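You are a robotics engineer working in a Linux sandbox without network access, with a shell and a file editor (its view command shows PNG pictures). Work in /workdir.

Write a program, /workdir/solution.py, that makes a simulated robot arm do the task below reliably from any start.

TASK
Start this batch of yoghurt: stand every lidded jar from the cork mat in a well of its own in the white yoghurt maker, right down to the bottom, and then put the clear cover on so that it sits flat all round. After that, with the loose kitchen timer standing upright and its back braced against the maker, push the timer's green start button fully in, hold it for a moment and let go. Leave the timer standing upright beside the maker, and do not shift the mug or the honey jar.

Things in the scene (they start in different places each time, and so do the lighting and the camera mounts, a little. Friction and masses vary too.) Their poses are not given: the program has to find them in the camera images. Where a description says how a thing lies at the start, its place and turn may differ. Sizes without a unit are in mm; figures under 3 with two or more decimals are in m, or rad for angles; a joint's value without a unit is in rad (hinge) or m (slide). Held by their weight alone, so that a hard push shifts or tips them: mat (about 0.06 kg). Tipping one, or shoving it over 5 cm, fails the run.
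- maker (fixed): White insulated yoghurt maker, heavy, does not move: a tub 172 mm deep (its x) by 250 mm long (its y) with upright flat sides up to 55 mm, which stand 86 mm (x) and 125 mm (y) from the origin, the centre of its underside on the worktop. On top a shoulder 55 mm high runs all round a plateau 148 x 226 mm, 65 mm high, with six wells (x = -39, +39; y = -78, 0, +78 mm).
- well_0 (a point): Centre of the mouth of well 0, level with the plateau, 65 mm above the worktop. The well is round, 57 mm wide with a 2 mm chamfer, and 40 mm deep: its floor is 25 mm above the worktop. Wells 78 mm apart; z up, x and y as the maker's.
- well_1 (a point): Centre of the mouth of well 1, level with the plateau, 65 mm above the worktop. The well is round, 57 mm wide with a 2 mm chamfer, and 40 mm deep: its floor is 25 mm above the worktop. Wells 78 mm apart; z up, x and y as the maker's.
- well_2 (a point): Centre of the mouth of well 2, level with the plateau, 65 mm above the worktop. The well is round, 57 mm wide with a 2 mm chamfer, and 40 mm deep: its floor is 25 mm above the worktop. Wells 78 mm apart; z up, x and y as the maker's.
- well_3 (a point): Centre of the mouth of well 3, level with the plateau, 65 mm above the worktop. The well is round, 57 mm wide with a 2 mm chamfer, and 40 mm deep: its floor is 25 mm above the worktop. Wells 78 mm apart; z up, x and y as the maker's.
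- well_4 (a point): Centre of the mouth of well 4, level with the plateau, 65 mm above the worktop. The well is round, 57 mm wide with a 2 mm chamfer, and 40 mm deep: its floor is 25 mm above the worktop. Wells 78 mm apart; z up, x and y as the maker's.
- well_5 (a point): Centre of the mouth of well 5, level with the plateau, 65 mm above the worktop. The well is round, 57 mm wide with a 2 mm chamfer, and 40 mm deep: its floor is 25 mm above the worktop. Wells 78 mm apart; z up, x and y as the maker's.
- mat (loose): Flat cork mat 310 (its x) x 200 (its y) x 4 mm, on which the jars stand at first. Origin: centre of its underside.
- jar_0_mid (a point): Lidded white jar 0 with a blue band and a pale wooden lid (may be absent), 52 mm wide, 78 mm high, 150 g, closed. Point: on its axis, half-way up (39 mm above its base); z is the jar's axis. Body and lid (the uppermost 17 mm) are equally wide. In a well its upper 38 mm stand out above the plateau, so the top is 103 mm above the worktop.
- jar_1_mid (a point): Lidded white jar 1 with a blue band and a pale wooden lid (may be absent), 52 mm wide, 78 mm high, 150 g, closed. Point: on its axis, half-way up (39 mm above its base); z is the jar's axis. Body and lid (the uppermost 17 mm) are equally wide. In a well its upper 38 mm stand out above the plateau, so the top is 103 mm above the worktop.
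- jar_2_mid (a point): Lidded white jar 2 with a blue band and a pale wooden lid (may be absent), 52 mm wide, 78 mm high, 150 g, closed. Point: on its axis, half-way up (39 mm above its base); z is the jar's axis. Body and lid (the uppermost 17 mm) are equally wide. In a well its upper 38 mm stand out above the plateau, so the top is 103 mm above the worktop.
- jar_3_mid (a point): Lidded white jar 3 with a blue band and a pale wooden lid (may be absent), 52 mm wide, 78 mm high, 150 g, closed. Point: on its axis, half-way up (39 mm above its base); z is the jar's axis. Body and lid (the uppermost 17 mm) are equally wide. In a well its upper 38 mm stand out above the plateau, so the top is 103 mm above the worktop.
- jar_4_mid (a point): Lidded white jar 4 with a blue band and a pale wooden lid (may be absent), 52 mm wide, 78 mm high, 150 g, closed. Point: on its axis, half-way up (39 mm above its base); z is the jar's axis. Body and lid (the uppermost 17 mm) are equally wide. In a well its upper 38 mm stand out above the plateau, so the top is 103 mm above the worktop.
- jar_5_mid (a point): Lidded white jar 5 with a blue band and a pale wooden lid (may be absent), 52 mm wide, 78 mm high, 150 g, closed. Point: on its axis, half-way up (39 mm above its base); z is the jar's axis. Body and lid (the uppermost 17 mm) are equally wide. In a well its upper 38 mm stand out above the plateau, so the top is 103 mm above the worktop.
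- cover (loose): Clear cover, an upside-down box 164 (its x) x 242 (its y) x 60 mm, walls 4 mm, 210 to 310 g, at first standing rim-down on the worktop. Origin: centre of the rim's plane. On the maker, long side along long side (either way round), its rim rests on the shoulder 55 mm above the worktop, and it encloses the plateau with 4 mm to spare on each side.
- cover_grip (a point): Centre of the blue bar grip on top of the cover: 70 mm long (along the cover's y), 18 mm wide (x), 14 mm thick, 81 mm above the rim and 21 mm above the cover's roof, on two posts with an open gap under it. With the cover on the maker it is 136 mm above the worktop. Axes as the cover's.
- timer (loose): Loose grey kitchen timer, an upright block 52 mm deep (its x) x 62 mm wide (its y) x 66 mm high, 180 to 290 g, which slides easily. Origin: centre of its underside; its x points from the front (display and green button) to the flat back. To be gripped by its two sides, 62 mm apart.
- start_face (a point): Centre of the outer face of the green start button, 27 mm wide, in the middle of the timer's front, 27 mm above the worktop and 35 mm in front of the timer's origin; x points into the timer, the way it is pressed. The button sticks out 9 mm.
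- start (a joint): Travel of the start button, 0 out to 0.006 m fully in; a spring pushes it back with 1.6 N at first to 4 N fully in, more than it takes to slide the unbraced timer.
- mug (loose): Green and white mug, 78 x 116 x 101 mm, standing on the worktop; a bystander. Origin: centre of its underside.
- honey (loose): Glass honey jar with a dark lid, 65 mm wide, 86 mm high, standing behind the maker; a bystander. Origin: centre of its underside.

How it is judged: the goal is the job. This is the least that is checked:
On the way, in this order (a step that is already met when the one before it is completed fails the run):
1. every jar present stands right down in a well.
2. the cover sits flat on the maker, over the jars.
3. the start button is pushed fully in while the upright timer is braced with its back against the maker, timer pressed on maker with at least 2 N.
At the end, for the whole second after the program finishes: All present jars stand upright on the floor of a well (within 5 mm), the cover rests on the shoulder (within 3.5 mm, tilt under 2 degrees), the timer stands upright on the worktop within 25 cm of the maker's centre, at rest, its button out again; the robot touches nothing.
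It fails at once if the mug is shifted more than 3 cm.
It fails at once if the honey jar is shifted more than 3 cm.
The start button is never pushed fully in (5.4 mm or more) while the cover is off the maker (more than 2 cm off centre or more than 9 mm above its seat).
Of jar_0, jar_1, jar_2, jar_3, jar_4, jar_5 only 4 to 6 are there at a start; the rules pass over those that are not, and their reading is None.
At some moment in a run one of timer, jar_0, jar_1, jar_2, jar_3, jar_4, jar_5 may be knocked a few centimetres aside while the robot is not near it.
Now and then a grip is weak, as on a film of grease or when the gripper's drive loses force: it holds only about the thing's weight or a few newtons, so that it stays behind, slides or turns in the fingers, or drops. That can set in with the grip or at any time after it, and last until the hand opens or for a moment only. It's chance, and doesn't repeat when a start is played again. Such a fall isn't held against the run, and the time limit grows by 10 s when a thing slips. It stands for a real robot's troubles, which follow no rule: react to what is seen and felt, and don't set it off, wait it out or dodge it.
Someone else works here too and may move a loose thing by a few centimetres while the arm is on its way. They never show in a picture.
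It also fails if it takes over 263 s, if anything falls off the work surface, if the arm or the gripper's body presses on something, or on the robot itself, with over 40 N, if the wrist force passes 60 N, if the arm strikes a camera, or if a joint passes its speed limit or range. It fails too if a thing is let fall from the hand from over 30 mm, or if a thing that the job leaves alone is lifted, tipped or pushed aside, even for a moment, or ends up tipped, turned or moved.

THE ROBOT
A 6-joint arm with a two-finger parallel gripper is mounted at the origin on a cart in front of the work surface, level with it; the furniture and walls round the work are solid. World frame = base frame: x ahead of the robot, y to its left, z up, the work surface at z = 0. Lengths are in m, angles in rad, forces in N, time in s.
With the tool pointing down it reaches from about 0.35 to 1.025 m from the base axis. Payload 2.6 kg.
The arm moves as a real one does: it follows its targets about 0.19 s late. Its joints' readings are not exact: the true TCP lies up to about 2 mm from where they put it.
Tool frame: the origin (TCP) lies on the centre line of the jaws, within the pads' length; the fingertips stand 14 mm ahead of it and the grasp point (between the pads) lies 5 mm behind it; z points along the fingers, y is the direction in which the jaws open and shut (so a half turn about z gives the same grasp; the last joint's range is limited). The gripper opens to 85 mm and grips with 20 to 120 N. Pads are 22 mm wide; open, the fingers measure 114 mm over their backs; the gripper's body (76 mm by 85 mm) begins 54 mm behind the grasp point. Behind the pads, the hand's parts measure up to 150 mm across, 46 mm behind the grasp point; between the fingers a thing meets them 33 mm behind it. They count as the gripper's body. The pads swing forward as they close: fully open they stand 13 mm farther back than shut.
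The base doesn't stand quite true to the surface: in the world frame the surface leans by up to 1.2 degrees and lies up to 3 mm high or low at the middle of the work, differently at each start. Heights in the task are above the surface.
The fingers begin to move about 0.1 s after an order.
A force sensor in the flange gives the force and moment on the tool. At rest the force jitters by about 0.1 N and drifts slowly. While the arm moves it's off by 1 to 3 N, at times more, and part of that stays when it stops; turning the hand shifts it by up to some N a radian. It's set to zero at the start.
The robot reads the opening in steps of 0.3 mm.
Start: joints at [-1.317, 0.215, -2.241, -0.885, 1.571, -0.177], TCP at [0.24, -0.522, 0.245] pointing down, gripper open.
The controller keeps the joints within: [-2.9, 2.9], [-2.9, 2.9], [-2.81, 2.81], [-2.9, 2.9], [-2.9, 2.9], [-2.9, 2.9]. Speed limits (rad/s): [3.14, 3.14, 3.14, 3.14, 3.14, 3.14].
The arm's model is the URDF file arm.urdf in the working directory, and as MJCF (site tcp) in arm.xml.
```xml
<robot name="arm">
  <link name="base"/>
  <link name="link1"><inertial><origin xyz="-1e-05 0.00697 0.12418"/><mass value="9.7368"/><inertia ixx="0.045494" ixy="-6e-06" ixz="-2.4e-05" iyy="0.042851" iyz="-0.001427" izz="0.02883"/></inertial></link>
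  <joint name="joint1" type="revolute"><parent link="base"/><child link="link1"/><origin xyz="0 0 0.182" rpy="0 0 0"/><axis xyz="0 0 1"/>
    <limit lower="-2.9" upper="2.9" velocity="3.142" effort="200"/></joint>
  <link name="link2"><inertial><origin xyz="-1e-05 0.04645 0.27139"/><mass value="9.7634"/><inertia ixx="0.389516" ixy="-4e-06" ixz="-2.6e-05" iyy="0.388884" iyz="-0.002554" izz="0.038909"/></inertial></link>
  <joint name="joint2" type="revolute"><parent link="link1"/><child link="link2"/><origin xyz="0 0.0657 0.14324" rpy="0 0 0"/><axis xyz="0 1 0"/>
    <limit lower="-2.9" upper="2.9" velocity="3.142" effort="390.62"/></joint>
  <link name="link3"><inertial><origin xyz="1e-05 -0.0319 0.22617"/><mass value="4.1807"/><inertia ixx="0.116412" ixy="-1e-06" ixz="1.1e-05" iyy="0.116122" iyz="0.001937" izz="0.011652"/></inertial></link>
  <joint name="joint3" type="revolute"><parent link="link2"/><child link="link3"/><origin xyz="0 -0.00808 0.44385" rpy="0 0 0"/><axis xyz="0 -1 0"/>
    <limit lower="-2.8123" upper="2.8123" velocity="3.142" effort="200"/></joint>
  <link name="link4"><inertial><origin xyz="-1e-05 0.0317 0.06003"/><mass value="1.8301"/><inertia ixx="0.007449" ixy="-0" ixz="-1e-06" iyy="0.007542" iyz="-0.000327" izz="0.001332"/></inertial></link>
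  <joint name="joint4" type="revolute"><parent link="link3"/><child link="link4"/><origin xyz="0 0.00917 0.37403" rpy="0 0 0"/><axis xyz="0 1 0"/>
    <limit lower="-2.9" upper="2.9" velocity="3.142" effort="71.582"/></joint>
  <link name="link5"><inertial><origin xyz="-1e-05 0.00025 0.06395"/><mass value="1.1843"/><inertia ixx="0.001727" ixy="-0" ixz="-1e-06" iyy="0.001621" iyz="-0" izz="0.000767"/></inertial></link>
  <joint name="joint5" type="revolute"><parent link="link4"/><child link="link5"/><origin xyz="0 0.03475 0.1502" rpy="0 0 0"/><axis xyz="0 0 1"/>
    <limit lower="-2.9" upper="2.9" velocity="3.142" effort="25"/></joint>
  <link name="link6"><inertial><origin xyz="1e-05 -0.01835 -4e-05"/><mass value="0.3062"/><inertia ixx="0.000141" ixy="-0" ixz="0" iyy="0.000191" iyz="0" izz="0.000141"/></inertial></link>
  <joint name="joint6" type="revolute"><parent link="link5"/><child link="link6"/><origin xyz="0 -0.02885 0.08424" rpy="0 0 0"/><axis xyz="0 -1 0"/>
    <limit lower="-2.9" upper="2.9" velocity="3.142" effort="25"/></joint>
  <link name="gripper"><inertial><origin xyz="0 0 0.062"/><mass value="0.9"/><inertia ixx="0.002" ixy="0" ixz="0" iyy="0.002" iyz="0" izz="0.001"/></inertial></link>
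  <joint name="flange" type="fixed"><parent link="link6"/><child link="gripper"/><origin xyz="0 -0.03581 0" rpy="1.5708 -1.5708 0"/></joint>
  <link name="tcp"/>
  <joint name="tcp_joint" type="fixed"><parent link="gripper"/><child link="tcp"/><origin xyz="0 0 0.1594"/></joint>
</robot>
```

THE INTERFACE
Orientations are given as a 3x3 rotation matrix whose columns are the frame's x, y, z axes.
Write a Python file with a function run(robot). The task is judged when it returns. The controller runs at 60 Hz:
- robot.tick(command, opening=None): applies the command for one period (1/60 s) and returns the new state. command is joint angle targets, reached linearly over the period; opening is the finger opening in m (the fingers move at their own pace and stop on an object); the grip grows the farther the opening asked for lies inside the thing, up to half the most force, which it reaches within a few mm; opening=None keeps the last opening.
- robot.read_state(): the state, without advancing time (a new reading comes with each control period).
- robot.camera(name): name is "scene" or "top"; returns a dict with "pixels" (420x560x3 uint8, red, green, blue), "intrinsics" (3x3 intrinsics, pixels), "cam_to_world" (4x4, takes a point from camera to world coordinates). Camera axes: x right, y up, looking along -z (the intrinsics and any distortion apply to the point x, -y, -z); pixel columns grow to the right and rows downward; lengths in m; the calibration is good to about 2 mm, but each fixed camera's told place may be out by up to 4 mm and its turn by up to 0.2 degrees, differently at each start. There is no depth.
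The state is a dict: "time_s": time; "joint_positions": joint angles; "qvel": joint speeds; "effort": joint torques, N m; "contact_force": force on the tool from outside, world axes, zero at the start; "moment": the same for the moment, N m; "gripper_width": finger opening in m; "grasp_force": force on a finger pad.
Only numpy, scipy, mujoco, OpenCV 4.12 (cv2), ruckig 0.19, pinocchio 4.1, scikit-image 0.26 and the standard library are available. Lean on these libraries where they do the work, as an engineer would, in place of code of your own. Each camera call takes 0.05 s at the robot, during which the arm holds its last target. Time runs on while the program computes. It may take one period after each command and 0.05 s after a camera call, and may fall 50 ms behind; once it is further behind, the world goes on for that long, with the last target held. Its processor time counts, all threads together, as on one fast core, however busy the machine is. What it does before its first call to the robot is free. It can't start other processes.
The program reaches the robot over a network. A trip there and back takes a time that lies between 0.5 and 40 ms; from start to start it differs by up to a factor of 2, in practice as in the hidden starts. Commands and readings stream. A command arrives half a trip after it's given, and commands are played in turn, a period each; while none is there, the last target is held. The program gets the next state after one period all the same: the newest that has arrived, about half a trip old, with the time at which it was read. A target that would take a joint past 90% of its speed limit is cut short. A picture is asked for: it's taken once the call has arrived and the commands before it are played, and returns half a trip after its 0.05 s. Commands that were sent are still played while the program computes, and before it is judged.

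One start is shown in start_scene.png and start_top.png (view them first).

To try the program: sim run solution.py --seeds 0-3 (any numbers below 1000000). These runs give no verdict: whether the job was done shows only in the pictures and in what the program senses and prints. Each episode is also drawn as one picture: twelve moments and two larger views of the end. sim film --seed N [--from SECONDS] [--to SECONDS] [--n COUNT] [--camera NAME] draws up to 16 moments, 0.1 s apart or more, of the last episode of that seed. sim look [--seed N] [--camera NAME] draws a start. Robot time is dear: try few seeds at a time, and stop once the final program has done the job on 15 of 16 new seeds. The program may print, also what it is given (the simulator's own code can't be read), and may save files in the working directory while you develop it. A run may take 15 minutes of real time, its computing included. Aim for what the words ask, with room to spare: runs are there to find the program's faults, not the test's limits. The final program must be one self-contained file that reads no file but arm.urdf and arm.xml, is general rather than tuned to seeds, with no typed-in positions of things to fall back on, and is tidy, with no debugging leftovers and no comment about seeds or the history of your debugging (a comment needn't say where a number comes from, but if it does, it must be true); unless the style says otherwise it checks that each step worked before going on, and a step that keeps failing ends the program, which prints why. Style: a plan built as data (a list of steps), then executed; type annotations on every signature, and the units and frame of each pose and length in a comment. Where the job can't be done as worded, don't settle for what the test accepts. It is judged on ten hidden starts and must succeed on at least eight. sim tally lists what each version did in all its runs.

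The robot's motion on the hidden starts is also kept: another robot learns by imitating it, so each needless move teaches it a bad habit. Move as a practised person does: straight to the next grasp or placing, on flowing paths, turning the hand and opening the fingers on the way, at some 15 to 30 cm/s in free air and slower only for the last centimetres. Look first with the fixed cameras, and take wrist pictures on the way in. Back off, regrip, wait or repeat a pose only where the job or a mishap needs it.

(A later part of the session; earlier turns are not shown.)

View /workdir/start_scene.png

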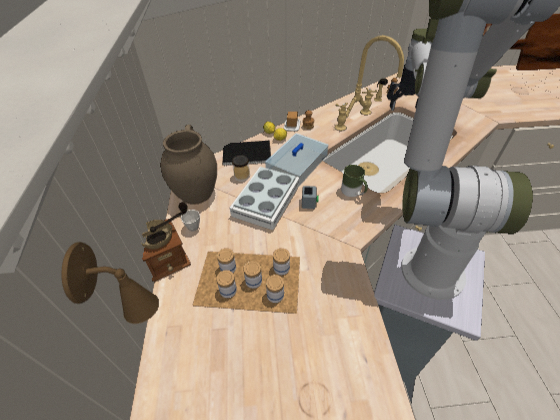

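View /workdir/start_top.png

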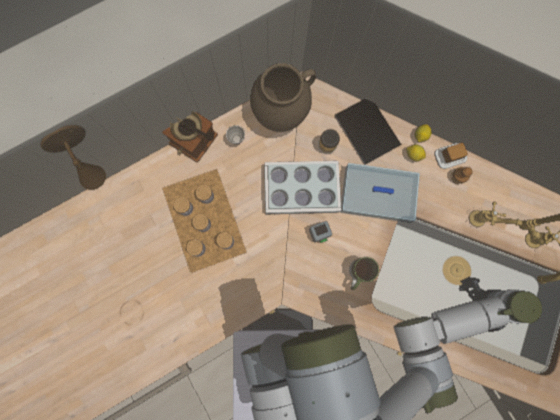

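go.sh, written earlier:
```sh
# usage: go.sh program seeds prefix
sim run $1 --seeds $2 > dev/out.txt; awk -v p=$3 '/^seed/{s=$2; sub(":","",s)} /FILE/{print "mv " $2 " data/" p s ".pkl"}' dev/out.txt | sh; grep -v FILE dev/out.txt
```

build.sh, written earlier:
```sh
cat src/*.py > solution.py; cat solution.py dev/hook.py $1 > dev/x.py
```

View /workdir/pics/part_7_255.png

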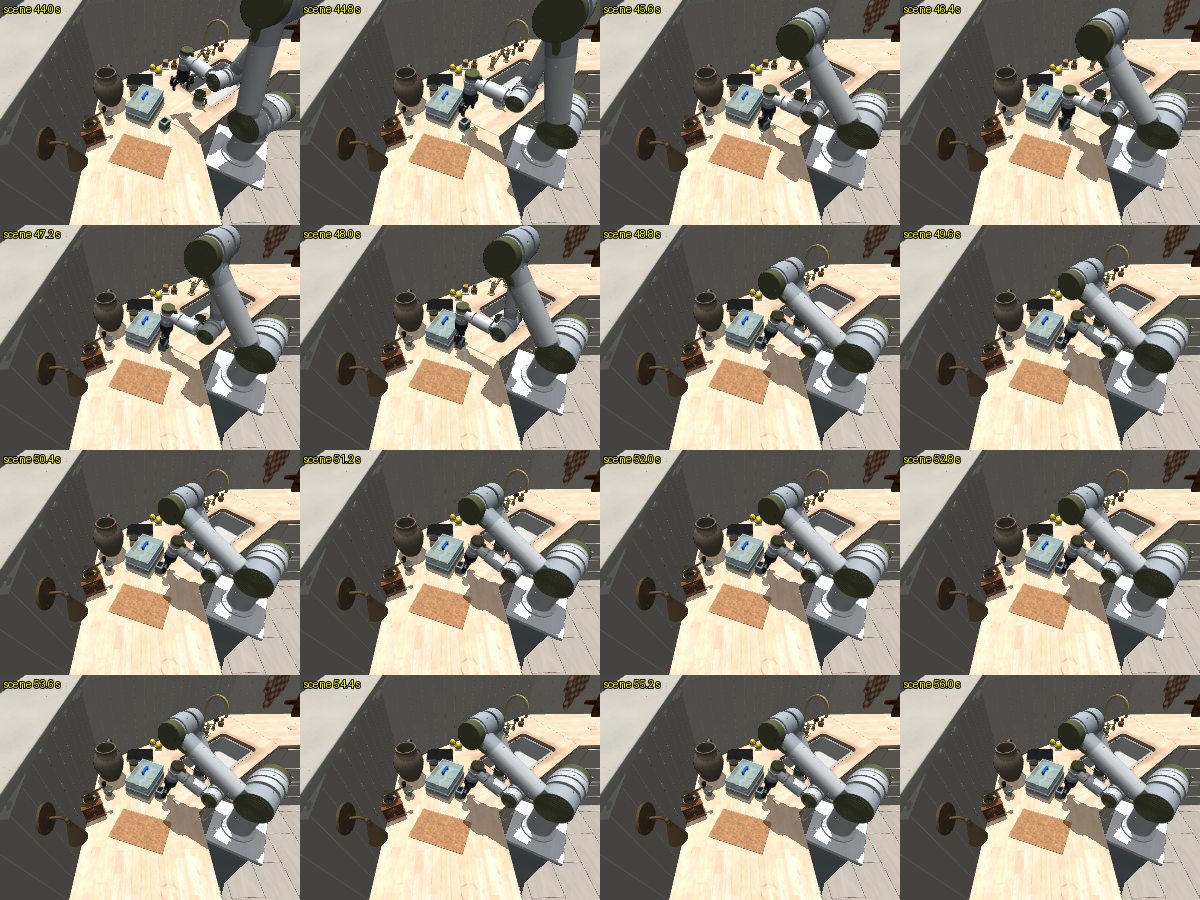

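```bash
cd /workdir && python - <<'EOF'
import sys; sys.path.insert(0,'dev')
from sub import sub
sub('src/4_job.py','''        arm, timer = self.arm, self.kitchen.timer
        flip''','''        arm, kitchen, timer = self.arm, self.kitchen, self.kitchen.timer
        flip''',
'''        arm.opening = 0.0
        while arm.strokes or arm.state["gripper_width"] > 0.02:
            arm.tick()
''','''        if arm.faltered:  # the timer may have slid in the fingers
            arm.settle()
            if kitchen.track_timer(kitchen.look("scene")) and not kitchen.braced(timer):
                raise Mishap("the timer has not ended up against the maker")
        arm.shut()
''','.distance(back)) < 0.004','.distance(back)) < 0.005')
sub('src/3_arm.py','''    def release(''','''    def shut(self) -> None:
        """Close the empty fingers while any strokes come to an end."""
        self.opening = 0.0
        for _ in range(150):
            self.tick()
            if self.state["gripper_width"] < 0.02:
                self.run_until()
                return
            if self.state["grasp_force"] > 5:
                break
        raise Mishap("something is in the way of the fingers")

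    def release(''')
EOF
sh dev/build.sh; python -m pyflakes solution.py; sh dev/go.sh dev/x.py 247,252,255 v | grep -v " seat True"; sim tally | tail -2 | head -1; cat > dev/t31.py <<'EOF'
exec(open('dev/lib.py').read())
M=mujoco.MjModel.from_xml_path('arm.xml')
for f in sys.argv[1:]:
    K,L,S,R=load(f); A=Arm(R,M,K.worktop); best=(1,0)
    if K.mug is None: print(f,'no mug'); continue
    for l in L[::3]:
        A.hand_at(l[1]['joint_positions']); a,b=A.data.body('link4'),A.data.body('link6')
        w=inner(K.worktop,np.vstack([a.xpos+np.outer((-0.08,-0.03,0.04),a.xmat.reshape(3,3)[:,1]),np.linspace(a.xpos,b.xpos,4)]))
        best=min(best,(Solid(K.mug,(0,0),MUG_HEIGHT,MUG_RADIUS).distance(w).min(),l[1]['time_s']))
    print(f,K.mug[:2],best)
EOF
python dev/t31.py v247 v252 v255 v216
```

```text
seed 247: ran (69.5 s, 0.37 s of it while the program computed)
  peaks (forces smoothed over 0.04 s; joint_speed as a share of its limit): {'wrist_N': 21.27, 'joint_speed': 0.43}; upsets: ['jar_0 knocked at 49.1 s']
  printed:
    0.0 jars 6 tilt [0.3 0.2] maker [556.3  63.6]
    56.5   timer (-104 -225 0|99 -0 0) grip (-8 -0 50|-0 -11 0) 3 (-30 -151 0|90 -0 0)
    67.0 press: peak 12 N, 1.60 s over 7 N, button felt at -33.6
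    68.1 The yoghurt maker is loaded, covered and started.
seed 252: ran (74.73 s, 0.36 s of it while the program computed)
  peaks (forces smoothed over 0.04 s; joint_speed as a share of its limit): {'wrist_N': 16.03, 'joint_speed': 0.61}; upsets: ['timer knocked at 12.8 s']
  printed:
    0.0 jars 6 tilt [0.7 0.2] maker [575.5  34.3]
    57.7   moved track_timer [ 440.8 -154.9] [-42.3   9.8] 2 deg hand dist 236
    57.7   timer (-187 -177 0|-2 -0 0) grip (-8 -0 50|0 11 0) 2 (-30 -191 0|90 -0 0)
    63.9   timer (-30 -191 0|90 -0 0) grip (-8 -0 50|0 -11 0) 3 (-30 -151 0|90 -0 0)
    72.2 press: peak 12 N, 1.63 s over 7 N, button felt at -41.2
    73.3 The yoghurt maker is loaded, covered and started.
seed 255: ran (60.31 s, 0.37 s of it while the program computed)
  peaks (forces smoothed over 0.04 s; joint_speed as a share of its limit): {'wrist_N': 19.21, 'joint_speed': 0.6}; upsets: ['cover was moved 26 mm at 40.8 s', 'jar_1 knocked at 42.3 s']
  printed:
    0.0 jars 4 tilt [ 0.  -0.7] maker [631.  -48.4]
    28.8 load jar 4: the thing slipped from the hand
    32.0 load jar 4: the thing slipped from the hand
    41.3   moved track_cover [ 581.5 -360.8] [-24.1  -8.4] -1 deg hand dist 52
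    47.6   timer (-178 86 0|-15 -0 0) grip (-15 0 55|-0 -0 0) 3 (-112 50 0|-0 -0 0)
    57.6 press: peak 18 N, 1.55 s over 7 N, button felt at 3.3
    58.9 The yoghurt maker is loaded, covered and started.
seed 247 drawn, picture: /workdir/pics/film_115_247.png
seed 252 drawn, picture: /workdir/pics/film_115_252.png
seed 255 drawn, picture: /workdir/pics/film_115_255.png
3 run
version 21, dev/x.py: 3 runs, on seeds 247,252,255; peak wrist force 21 N, highest fall 0 mm, largest shift of a thing to be left alone 0 mm
v247 [ 0.33  -0.272] (np.float64(0.18067114760080133), 59.6083)
v252 [ 0.351 -0.253] (np.float64(0.16981631865408545), 60.925)
v255 [ 0.322 -0.259] (np.float64(0.20315604524557218), 43.25)
v216 [ 0.328 -0.277] (np.float64(0.2034916508252372), 36.2167)
```

```bash
cd /workdir && for s in 240 241 242 243 244 245 246 248 249 250 251 253 254; do sim film --seed $s --from 0 --n 2 --camera top; done | head -13; python - <<'EOF'
import cv2,glob,os,numpy as np
ims=[]
for s in (240,241,242,243,244,245,246,248,249,250,251,253,254):
    im=cv2.imread(max(glob.glob(f'pics/part_*_{s}.png'),key=os.path.getmtime))
    if s==240: print(im.shape)
    w=im.shape[1]//2 if im.shape[1]<=1200 and im[:,-5:].std()>5 else 300
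    h=w*3//4; a,b=im[:h,:w].astype(float),im[:h,w:2*w].astype(float)
    d=np.clip(128+3*(b-a),0,255).astype(np.uint8)[int(.12*h):int(.8*h),int(.25*w):int(.8*w)]; d=cv2.resize(d,(400,370),interpolation=cv2.INTER_NEAREST); cv2.putText(d,str(s),(5,25),0,.9,(0,0,255),2); ims.append(d)
ims+= [ims[0]*0]*2
cv2.imwrite('dev/z.png',np.vstack([np.hstack(ims[i:i+5]) for i in (0,5,10)]))
EOF
```

View /workdir/dev/z.png

```text
picture: /workdir/pics/part_8_240.png
picture: /workdir/pics/part_9_241.png
picture: /workdir/pics/part_10_242.png
picture: /workdir/pics/part_11_243.png
picture: /workdir/pics/part_12_244.png
picture: /workdir/pics/part_13_245.png
picture: /workdir/pics/part_14_246.png
picture: /workdir/pics/part_15_248.png
picture: /workdir/pics/part_16_249.png
picture: /workdir/pics/part_17_250.png
picture: /workdir/pics/part_18_251.png
picture: /workdir/pics/part_19_253.png
picture: /workdir/pics/part_20_254.png
(450, 1200, 3)
```

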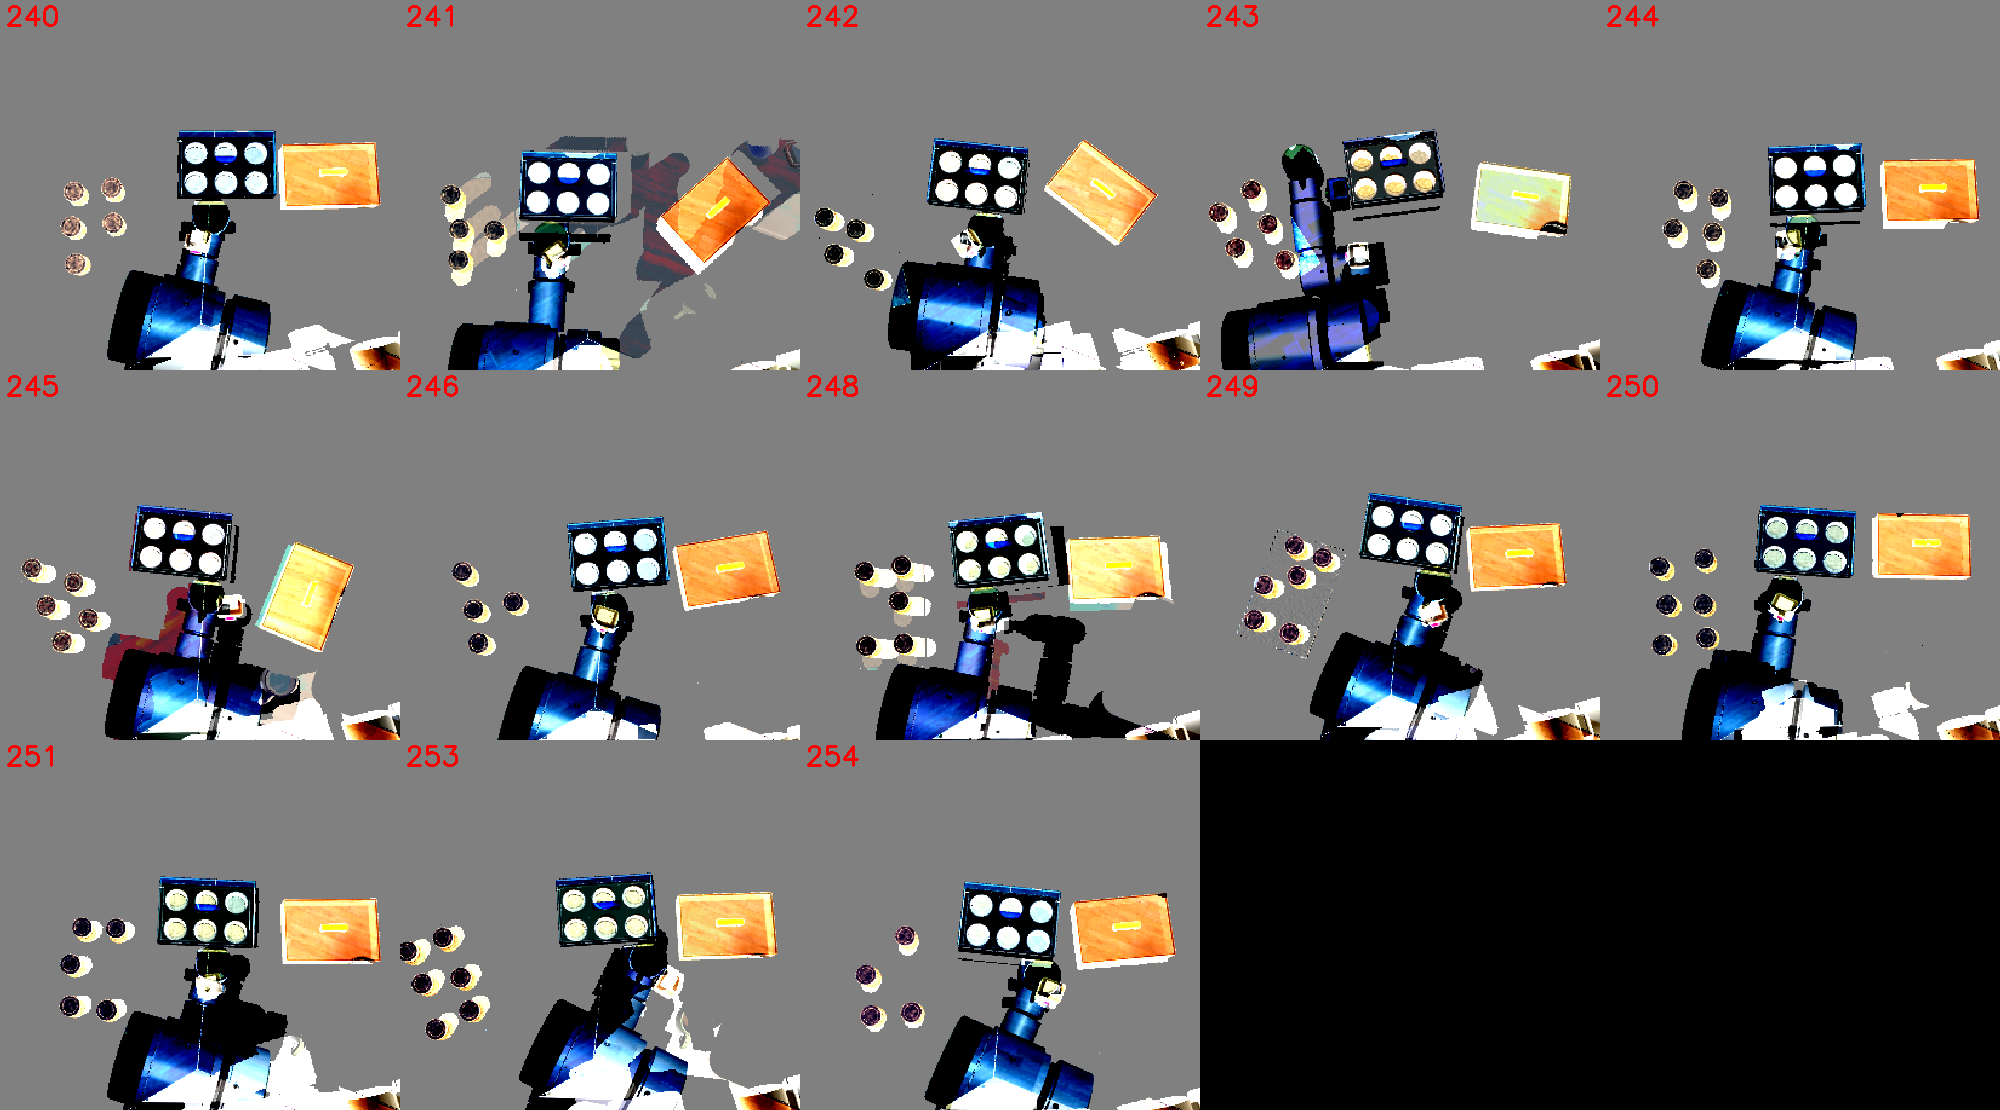

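```bash
cd /workdir && for r in 260-263 264-267; do sim run solution.py --seeds $r | grep -v "drawn\|printed:"; done | sed 's/(forces smoothed.*limit)//'
```

```text
seed 260: ran (63.99 s, 0.26 s of it while the program computed)
  peaks : {'wrist_N': 19.78, 'joint_speed': 0.61}
    The yoghurt maker is loaded, covered and started.
seed 261: ran (57.5 s, 0.22 s of it while the program computed)
  peaks : {'wrist_N': 19.55, 'joint_speed': 0.6}; upsets: ['cover was moved 34 mm at 37.5 s', 'jar_5 knocked at 37.9 s']
    load jar 1: the thing slipped from the hand
    The yoghurt maker is loaded, covered and started.
seed 262: ran (61.17 s, 0.24 s of it while the program computed)
  peaks : {'wrist_N': 15.63, 'joint_speed': 0.43}; upsets: ['timer knocked at 10.9 s', 'cover was moved 32 mm at 40.4 s']
    The yoghurt maker is loaded, covered and started.
seed 263: ran (68.15 s, 0.28 s of it while the program computed)
  peaks : {'wrist_N': 32.24, 'joint_speed': 0.6}; upsets: ['jar_5 knocked at 11.9 s']
    put the cover on: the thing slipped from the hand
    The yoghurt maker is loaded, covered and started.
4 run
seed 264: ran (60.29 s, 0.23 s of it while the program computed)
  peaks : {'wrist_N': 19.18, 'joint_speed': 0.6}; upsets: ['cover was moved 24 mm at 7.5 s', 'jar_3 knocked at 51.2 s']
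    The yoghurt maker is loaded, covered and started.
seed 265: ran (70.31 s, 0.22 s of it while the program computed)
  peaks : {'wrist_N': 21.45, 'joint_speed': 0.47}; upsets: ['jar_1 knocked at 42.5 s', 'cover was moved 26 mm at 51.0 s']
    The yoghurt maker is loaded, covered and started.
seed 266: ran (53.56 s, 0.23 s of it while the program computed)
  peaks : {'wrist_N': 37.6, 'joint_speed': 0.5}; upsets: ['jar_1 knocked at 33.1 s']
    The yoghurt maker is loaded, covered and started.
seed 267: ran (63.92 s, 0.27 s of it while the program computed)
  peaks : {'wrist_N': 18.47, 'joint_speed': 0.61}; upsets: ['jar_5 knocked at 36.7 s']
    The yoghurt maker is loaded, covered and started.
4 run
```

```bash
cd /workdir && for r in 268-271 272-275; do sim run solution.py --seeds $r | grep -v "drawn\|printed:"; done | sed 's/(forces smoothed.*limit)//'; python dev/ends.py 260 267 dev/y.png; python dev/ends.py 268 275 dev/z.png; sim tally | tail -1
```

View /workdir/dev/y.png

View /workdir/dev/z.png

```text
seed 268: ran (73.28 s, 0.19 s of it while the program computed)
  peaks : {'wrist_N': 19.44, 'joint_speed': 0.61}; upsets: ['jar_1 knocked at 45.4 s']
    load jar 3: the thing slipped from the hand
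    The yoghurt maker is loaded, covered and started.
seed 269: ran (60.05 s, 0.23 s of it while the program computed)
  peaks : {'wrist_N': 18.2, 'joint_speed': 0.47}; upsets: ['jar_4 knocked at 27.6 s']
    load jar 3: the thing slipped from the hand
    The yoghurt maker is loaded, covered and started.
seed 270: ran (76.62 s, 0.31 s of it while the program computed)
  peaks : {'wrist_N': 28.41, 'joint_speed': 0.6}; upsets: ['jar_2 knocked at 46.2 s', 'cover was moved 16 mm at 54.6 s']
    load jar 3: the thing slipped from the hand
    put the cover on: the shoulder was not felt where it should be
    The yoghurt maker is loaded, covered and started.
seed 271: ran (73.63 s, 0.29 s of it while the program computed)
  peaks : {'wrist_N': 23.51, 'joint_speed': 0.61}
    load jar 2: the thing slipped from the hand
    The yoghurt maker is loaded, covered and started.
4 run
seed 272: ran (54.81 s, 0.21 s of it while the program computed)
  peaks : {'wrist_N': 20.05, 'joint_speed': 0.6}; upsets: ['cover was moved 31 mm at 34.8 s']
    The yoghurt maker is loaded, covered and started.
seed 273: ran (79.43 s, 0.25 s of it while the program computed)
  peaks : {'wrist_N': 17.18, 'joint_speed': 0.54}; upsets: ['jar_2 knocked at 19.4 s', 'cover was moved 33 mm at 55.7 s']
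    The yoghurt maker is loaded, covered and started.
seed 274: ran (75.68 s, 0.16 s of it while the program computed)
  peaks : {'wrist_N': 21.4, 'joint_speed': 0.58}; upsets: ['cover was moved 27 mm at 9.6 s', 'jar_1 knocked at 34.3 s']
    The yoghurt maker is loaded, covered and started.
seed 275: ran (55.08 s, 0.23 s of it while the program computed)
  peaks : {'wrist_N': 23.23, 'joint_speed': 0.6}; upsets: ['cover was moved 21 mm at 1.9 s']
    The yoghurt maker is loaded, covered and started.
4 run
version 22, solution.py as it stands: 16 runs, on seeds 260-275; peak wrist force 38 N, highest fall 0 mm, largest shift of a thing to be left alone 0 mm
```

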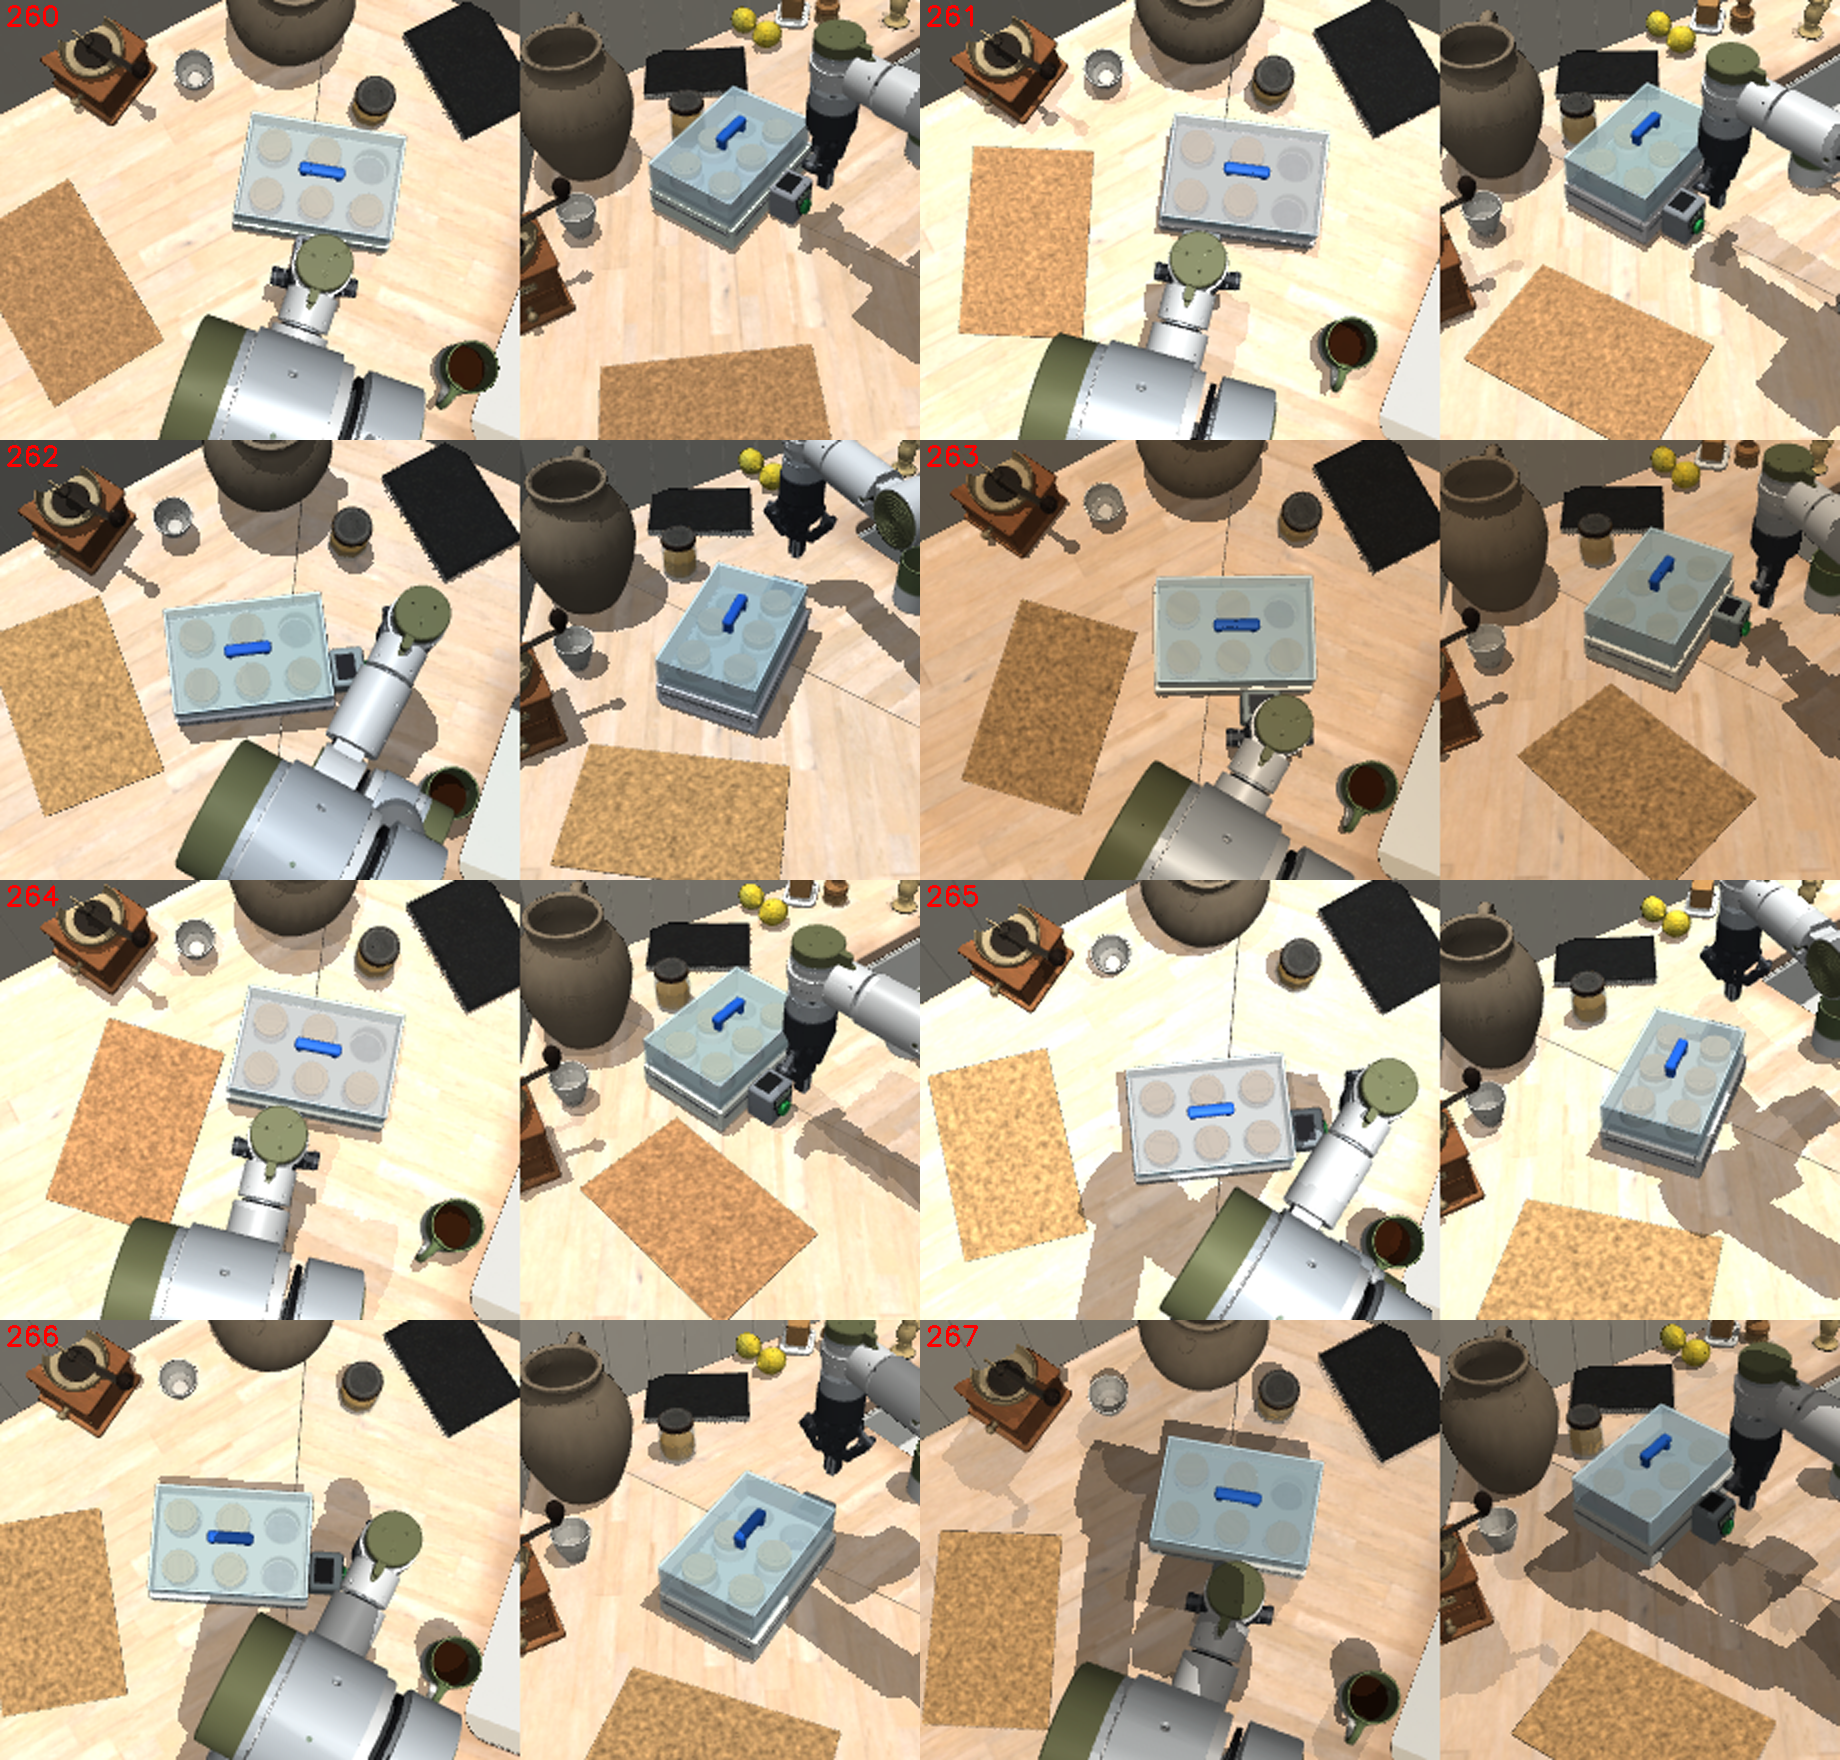

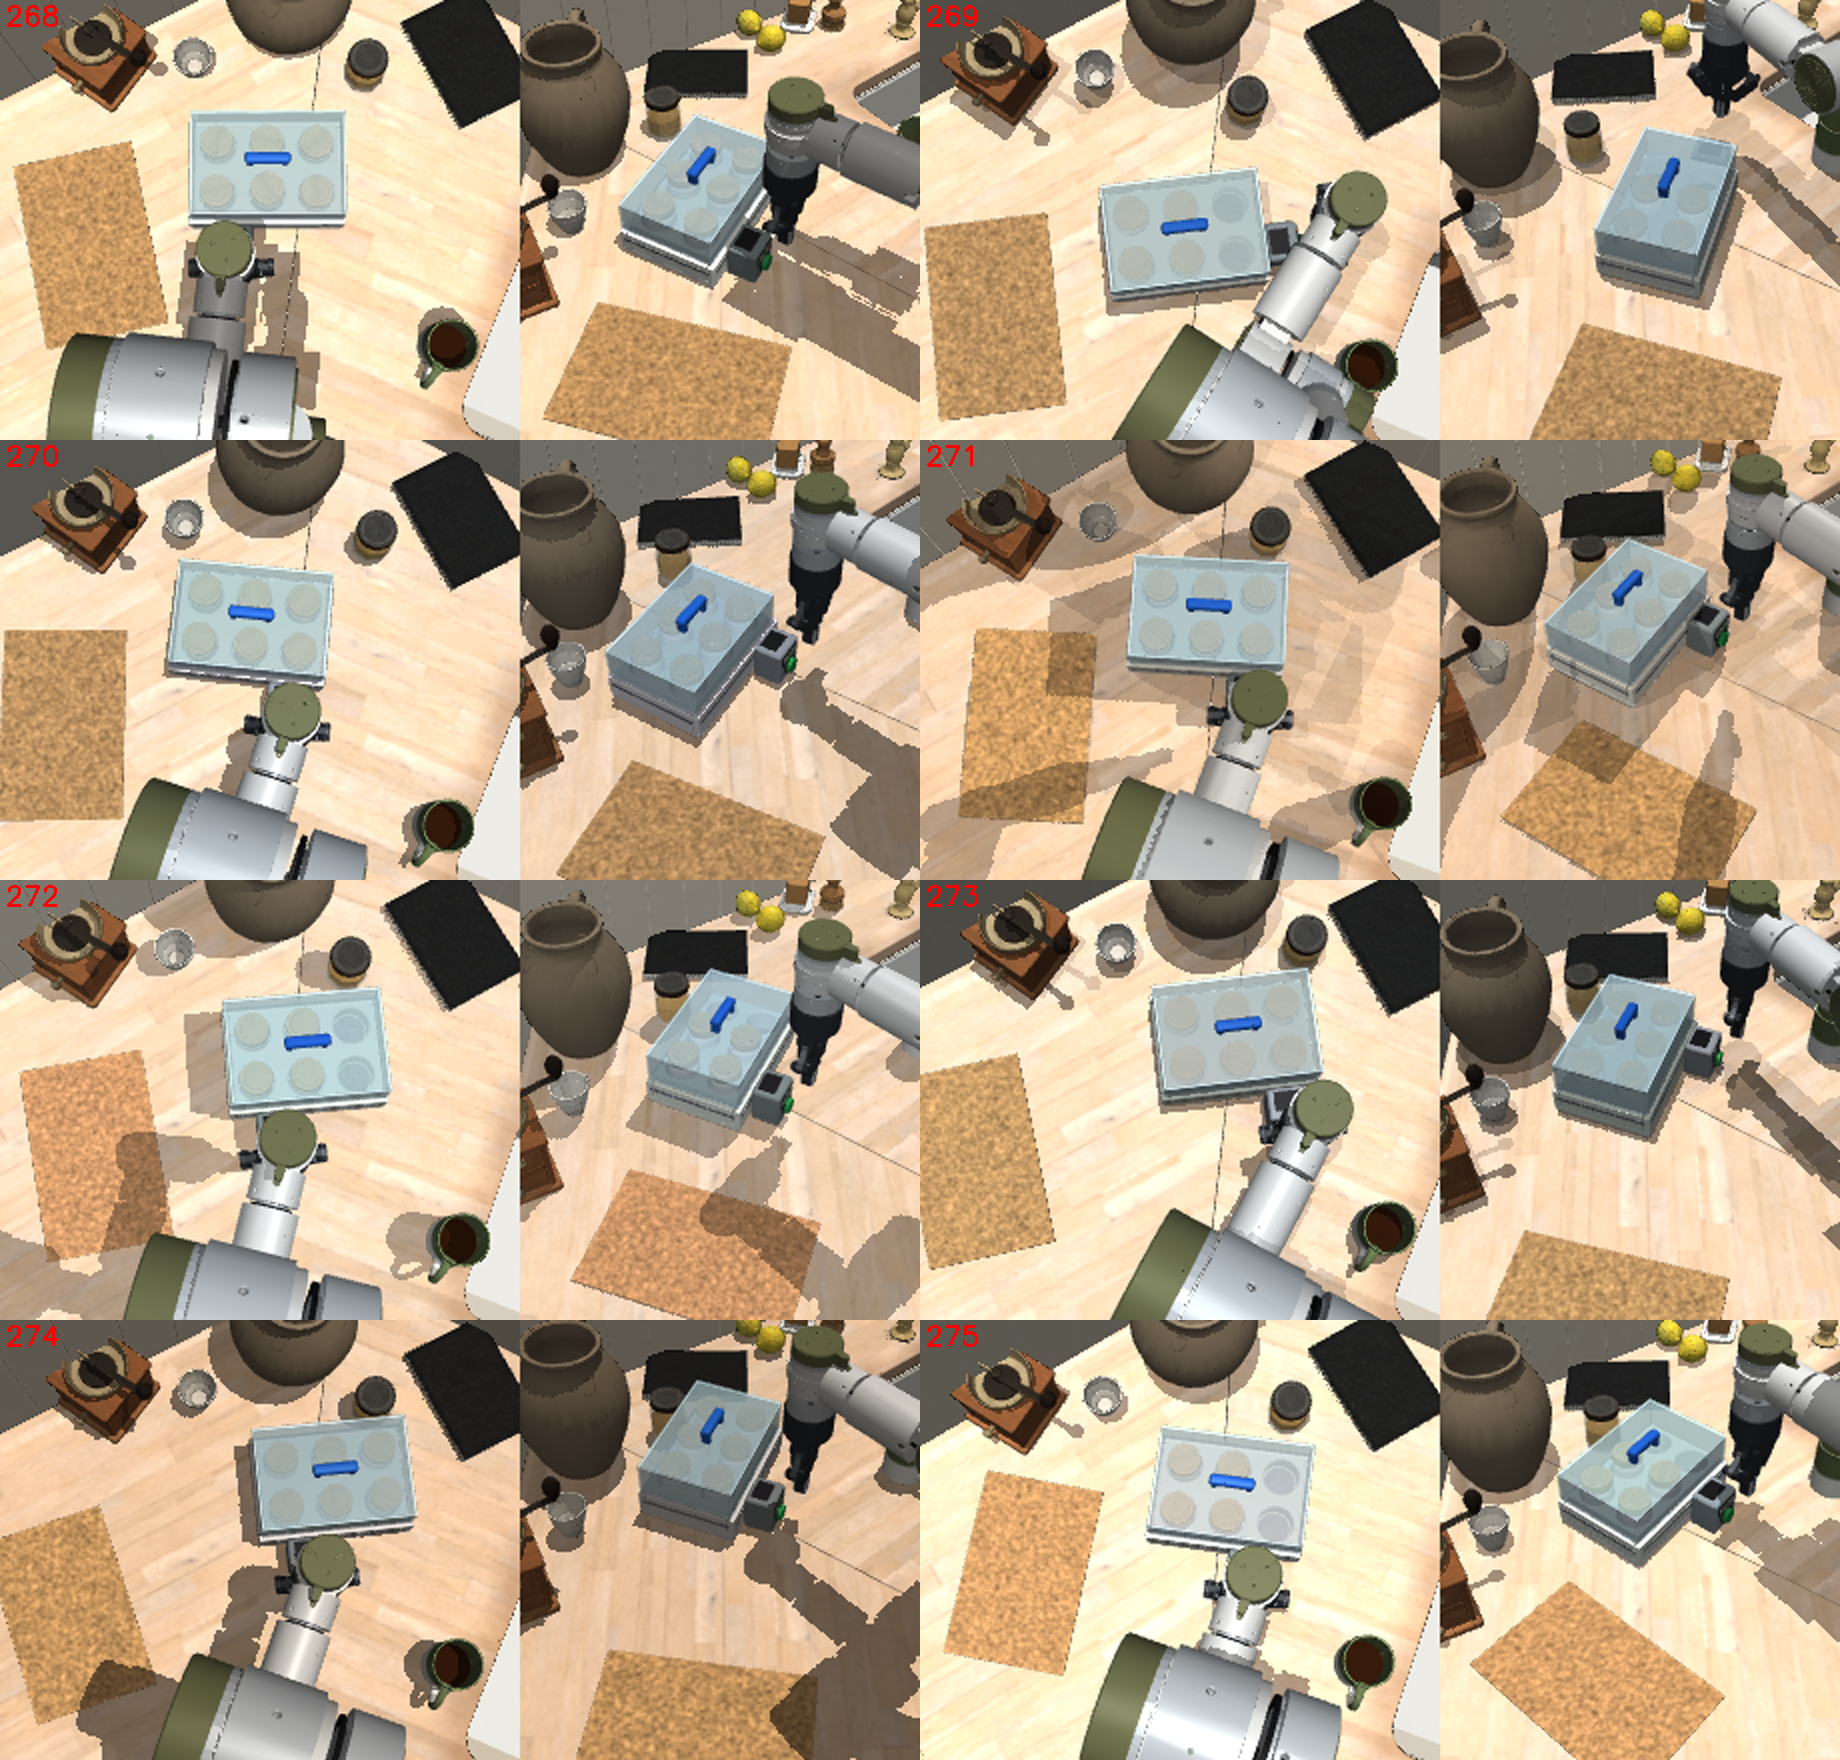

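```bash
cd /workdir && python - <<'EOF'
import ast,re
s=open('solution.py').read()
for n in ast.walk(ast.parse(s)):
    if isinstance(n,ast.FunctionDef):
        if n.returns is None or any(a.annotation is None and a.arg!='self' for a in n.args.args): print('ann',n.name)
        if len(re.findall(r'\b'+n.name+r'\b',s))<2: print('unused',n.name)
print([c for c in set(re.findall(r'^([A-Z_]{3,})\b',s,re.M)) if len(re.findall(r'\b'+c+r'\b',s))<2])
EOF
python -m pyflakes solution.py; grep -n -i "seed\|debug\|todo\|open(\|print(\|from_xml" solution.py; sim tally | tail -1
```

```text
[]
1581:            print(f"{step.name}: {mishap}")
1590:    model = mujoco.MjModel.from_xml_path("arm.xml")
1596:        print(f"Stopped: {mishap}")
1598:        print("The yoghurt maker is loaded, covered and started.")
version 22, solution.py as it stands: 16 runs, on seeds 260-275; peak wrist force 38 N, highest fall 0 mm, largest shift of a thing to be left alone 0 mm
```

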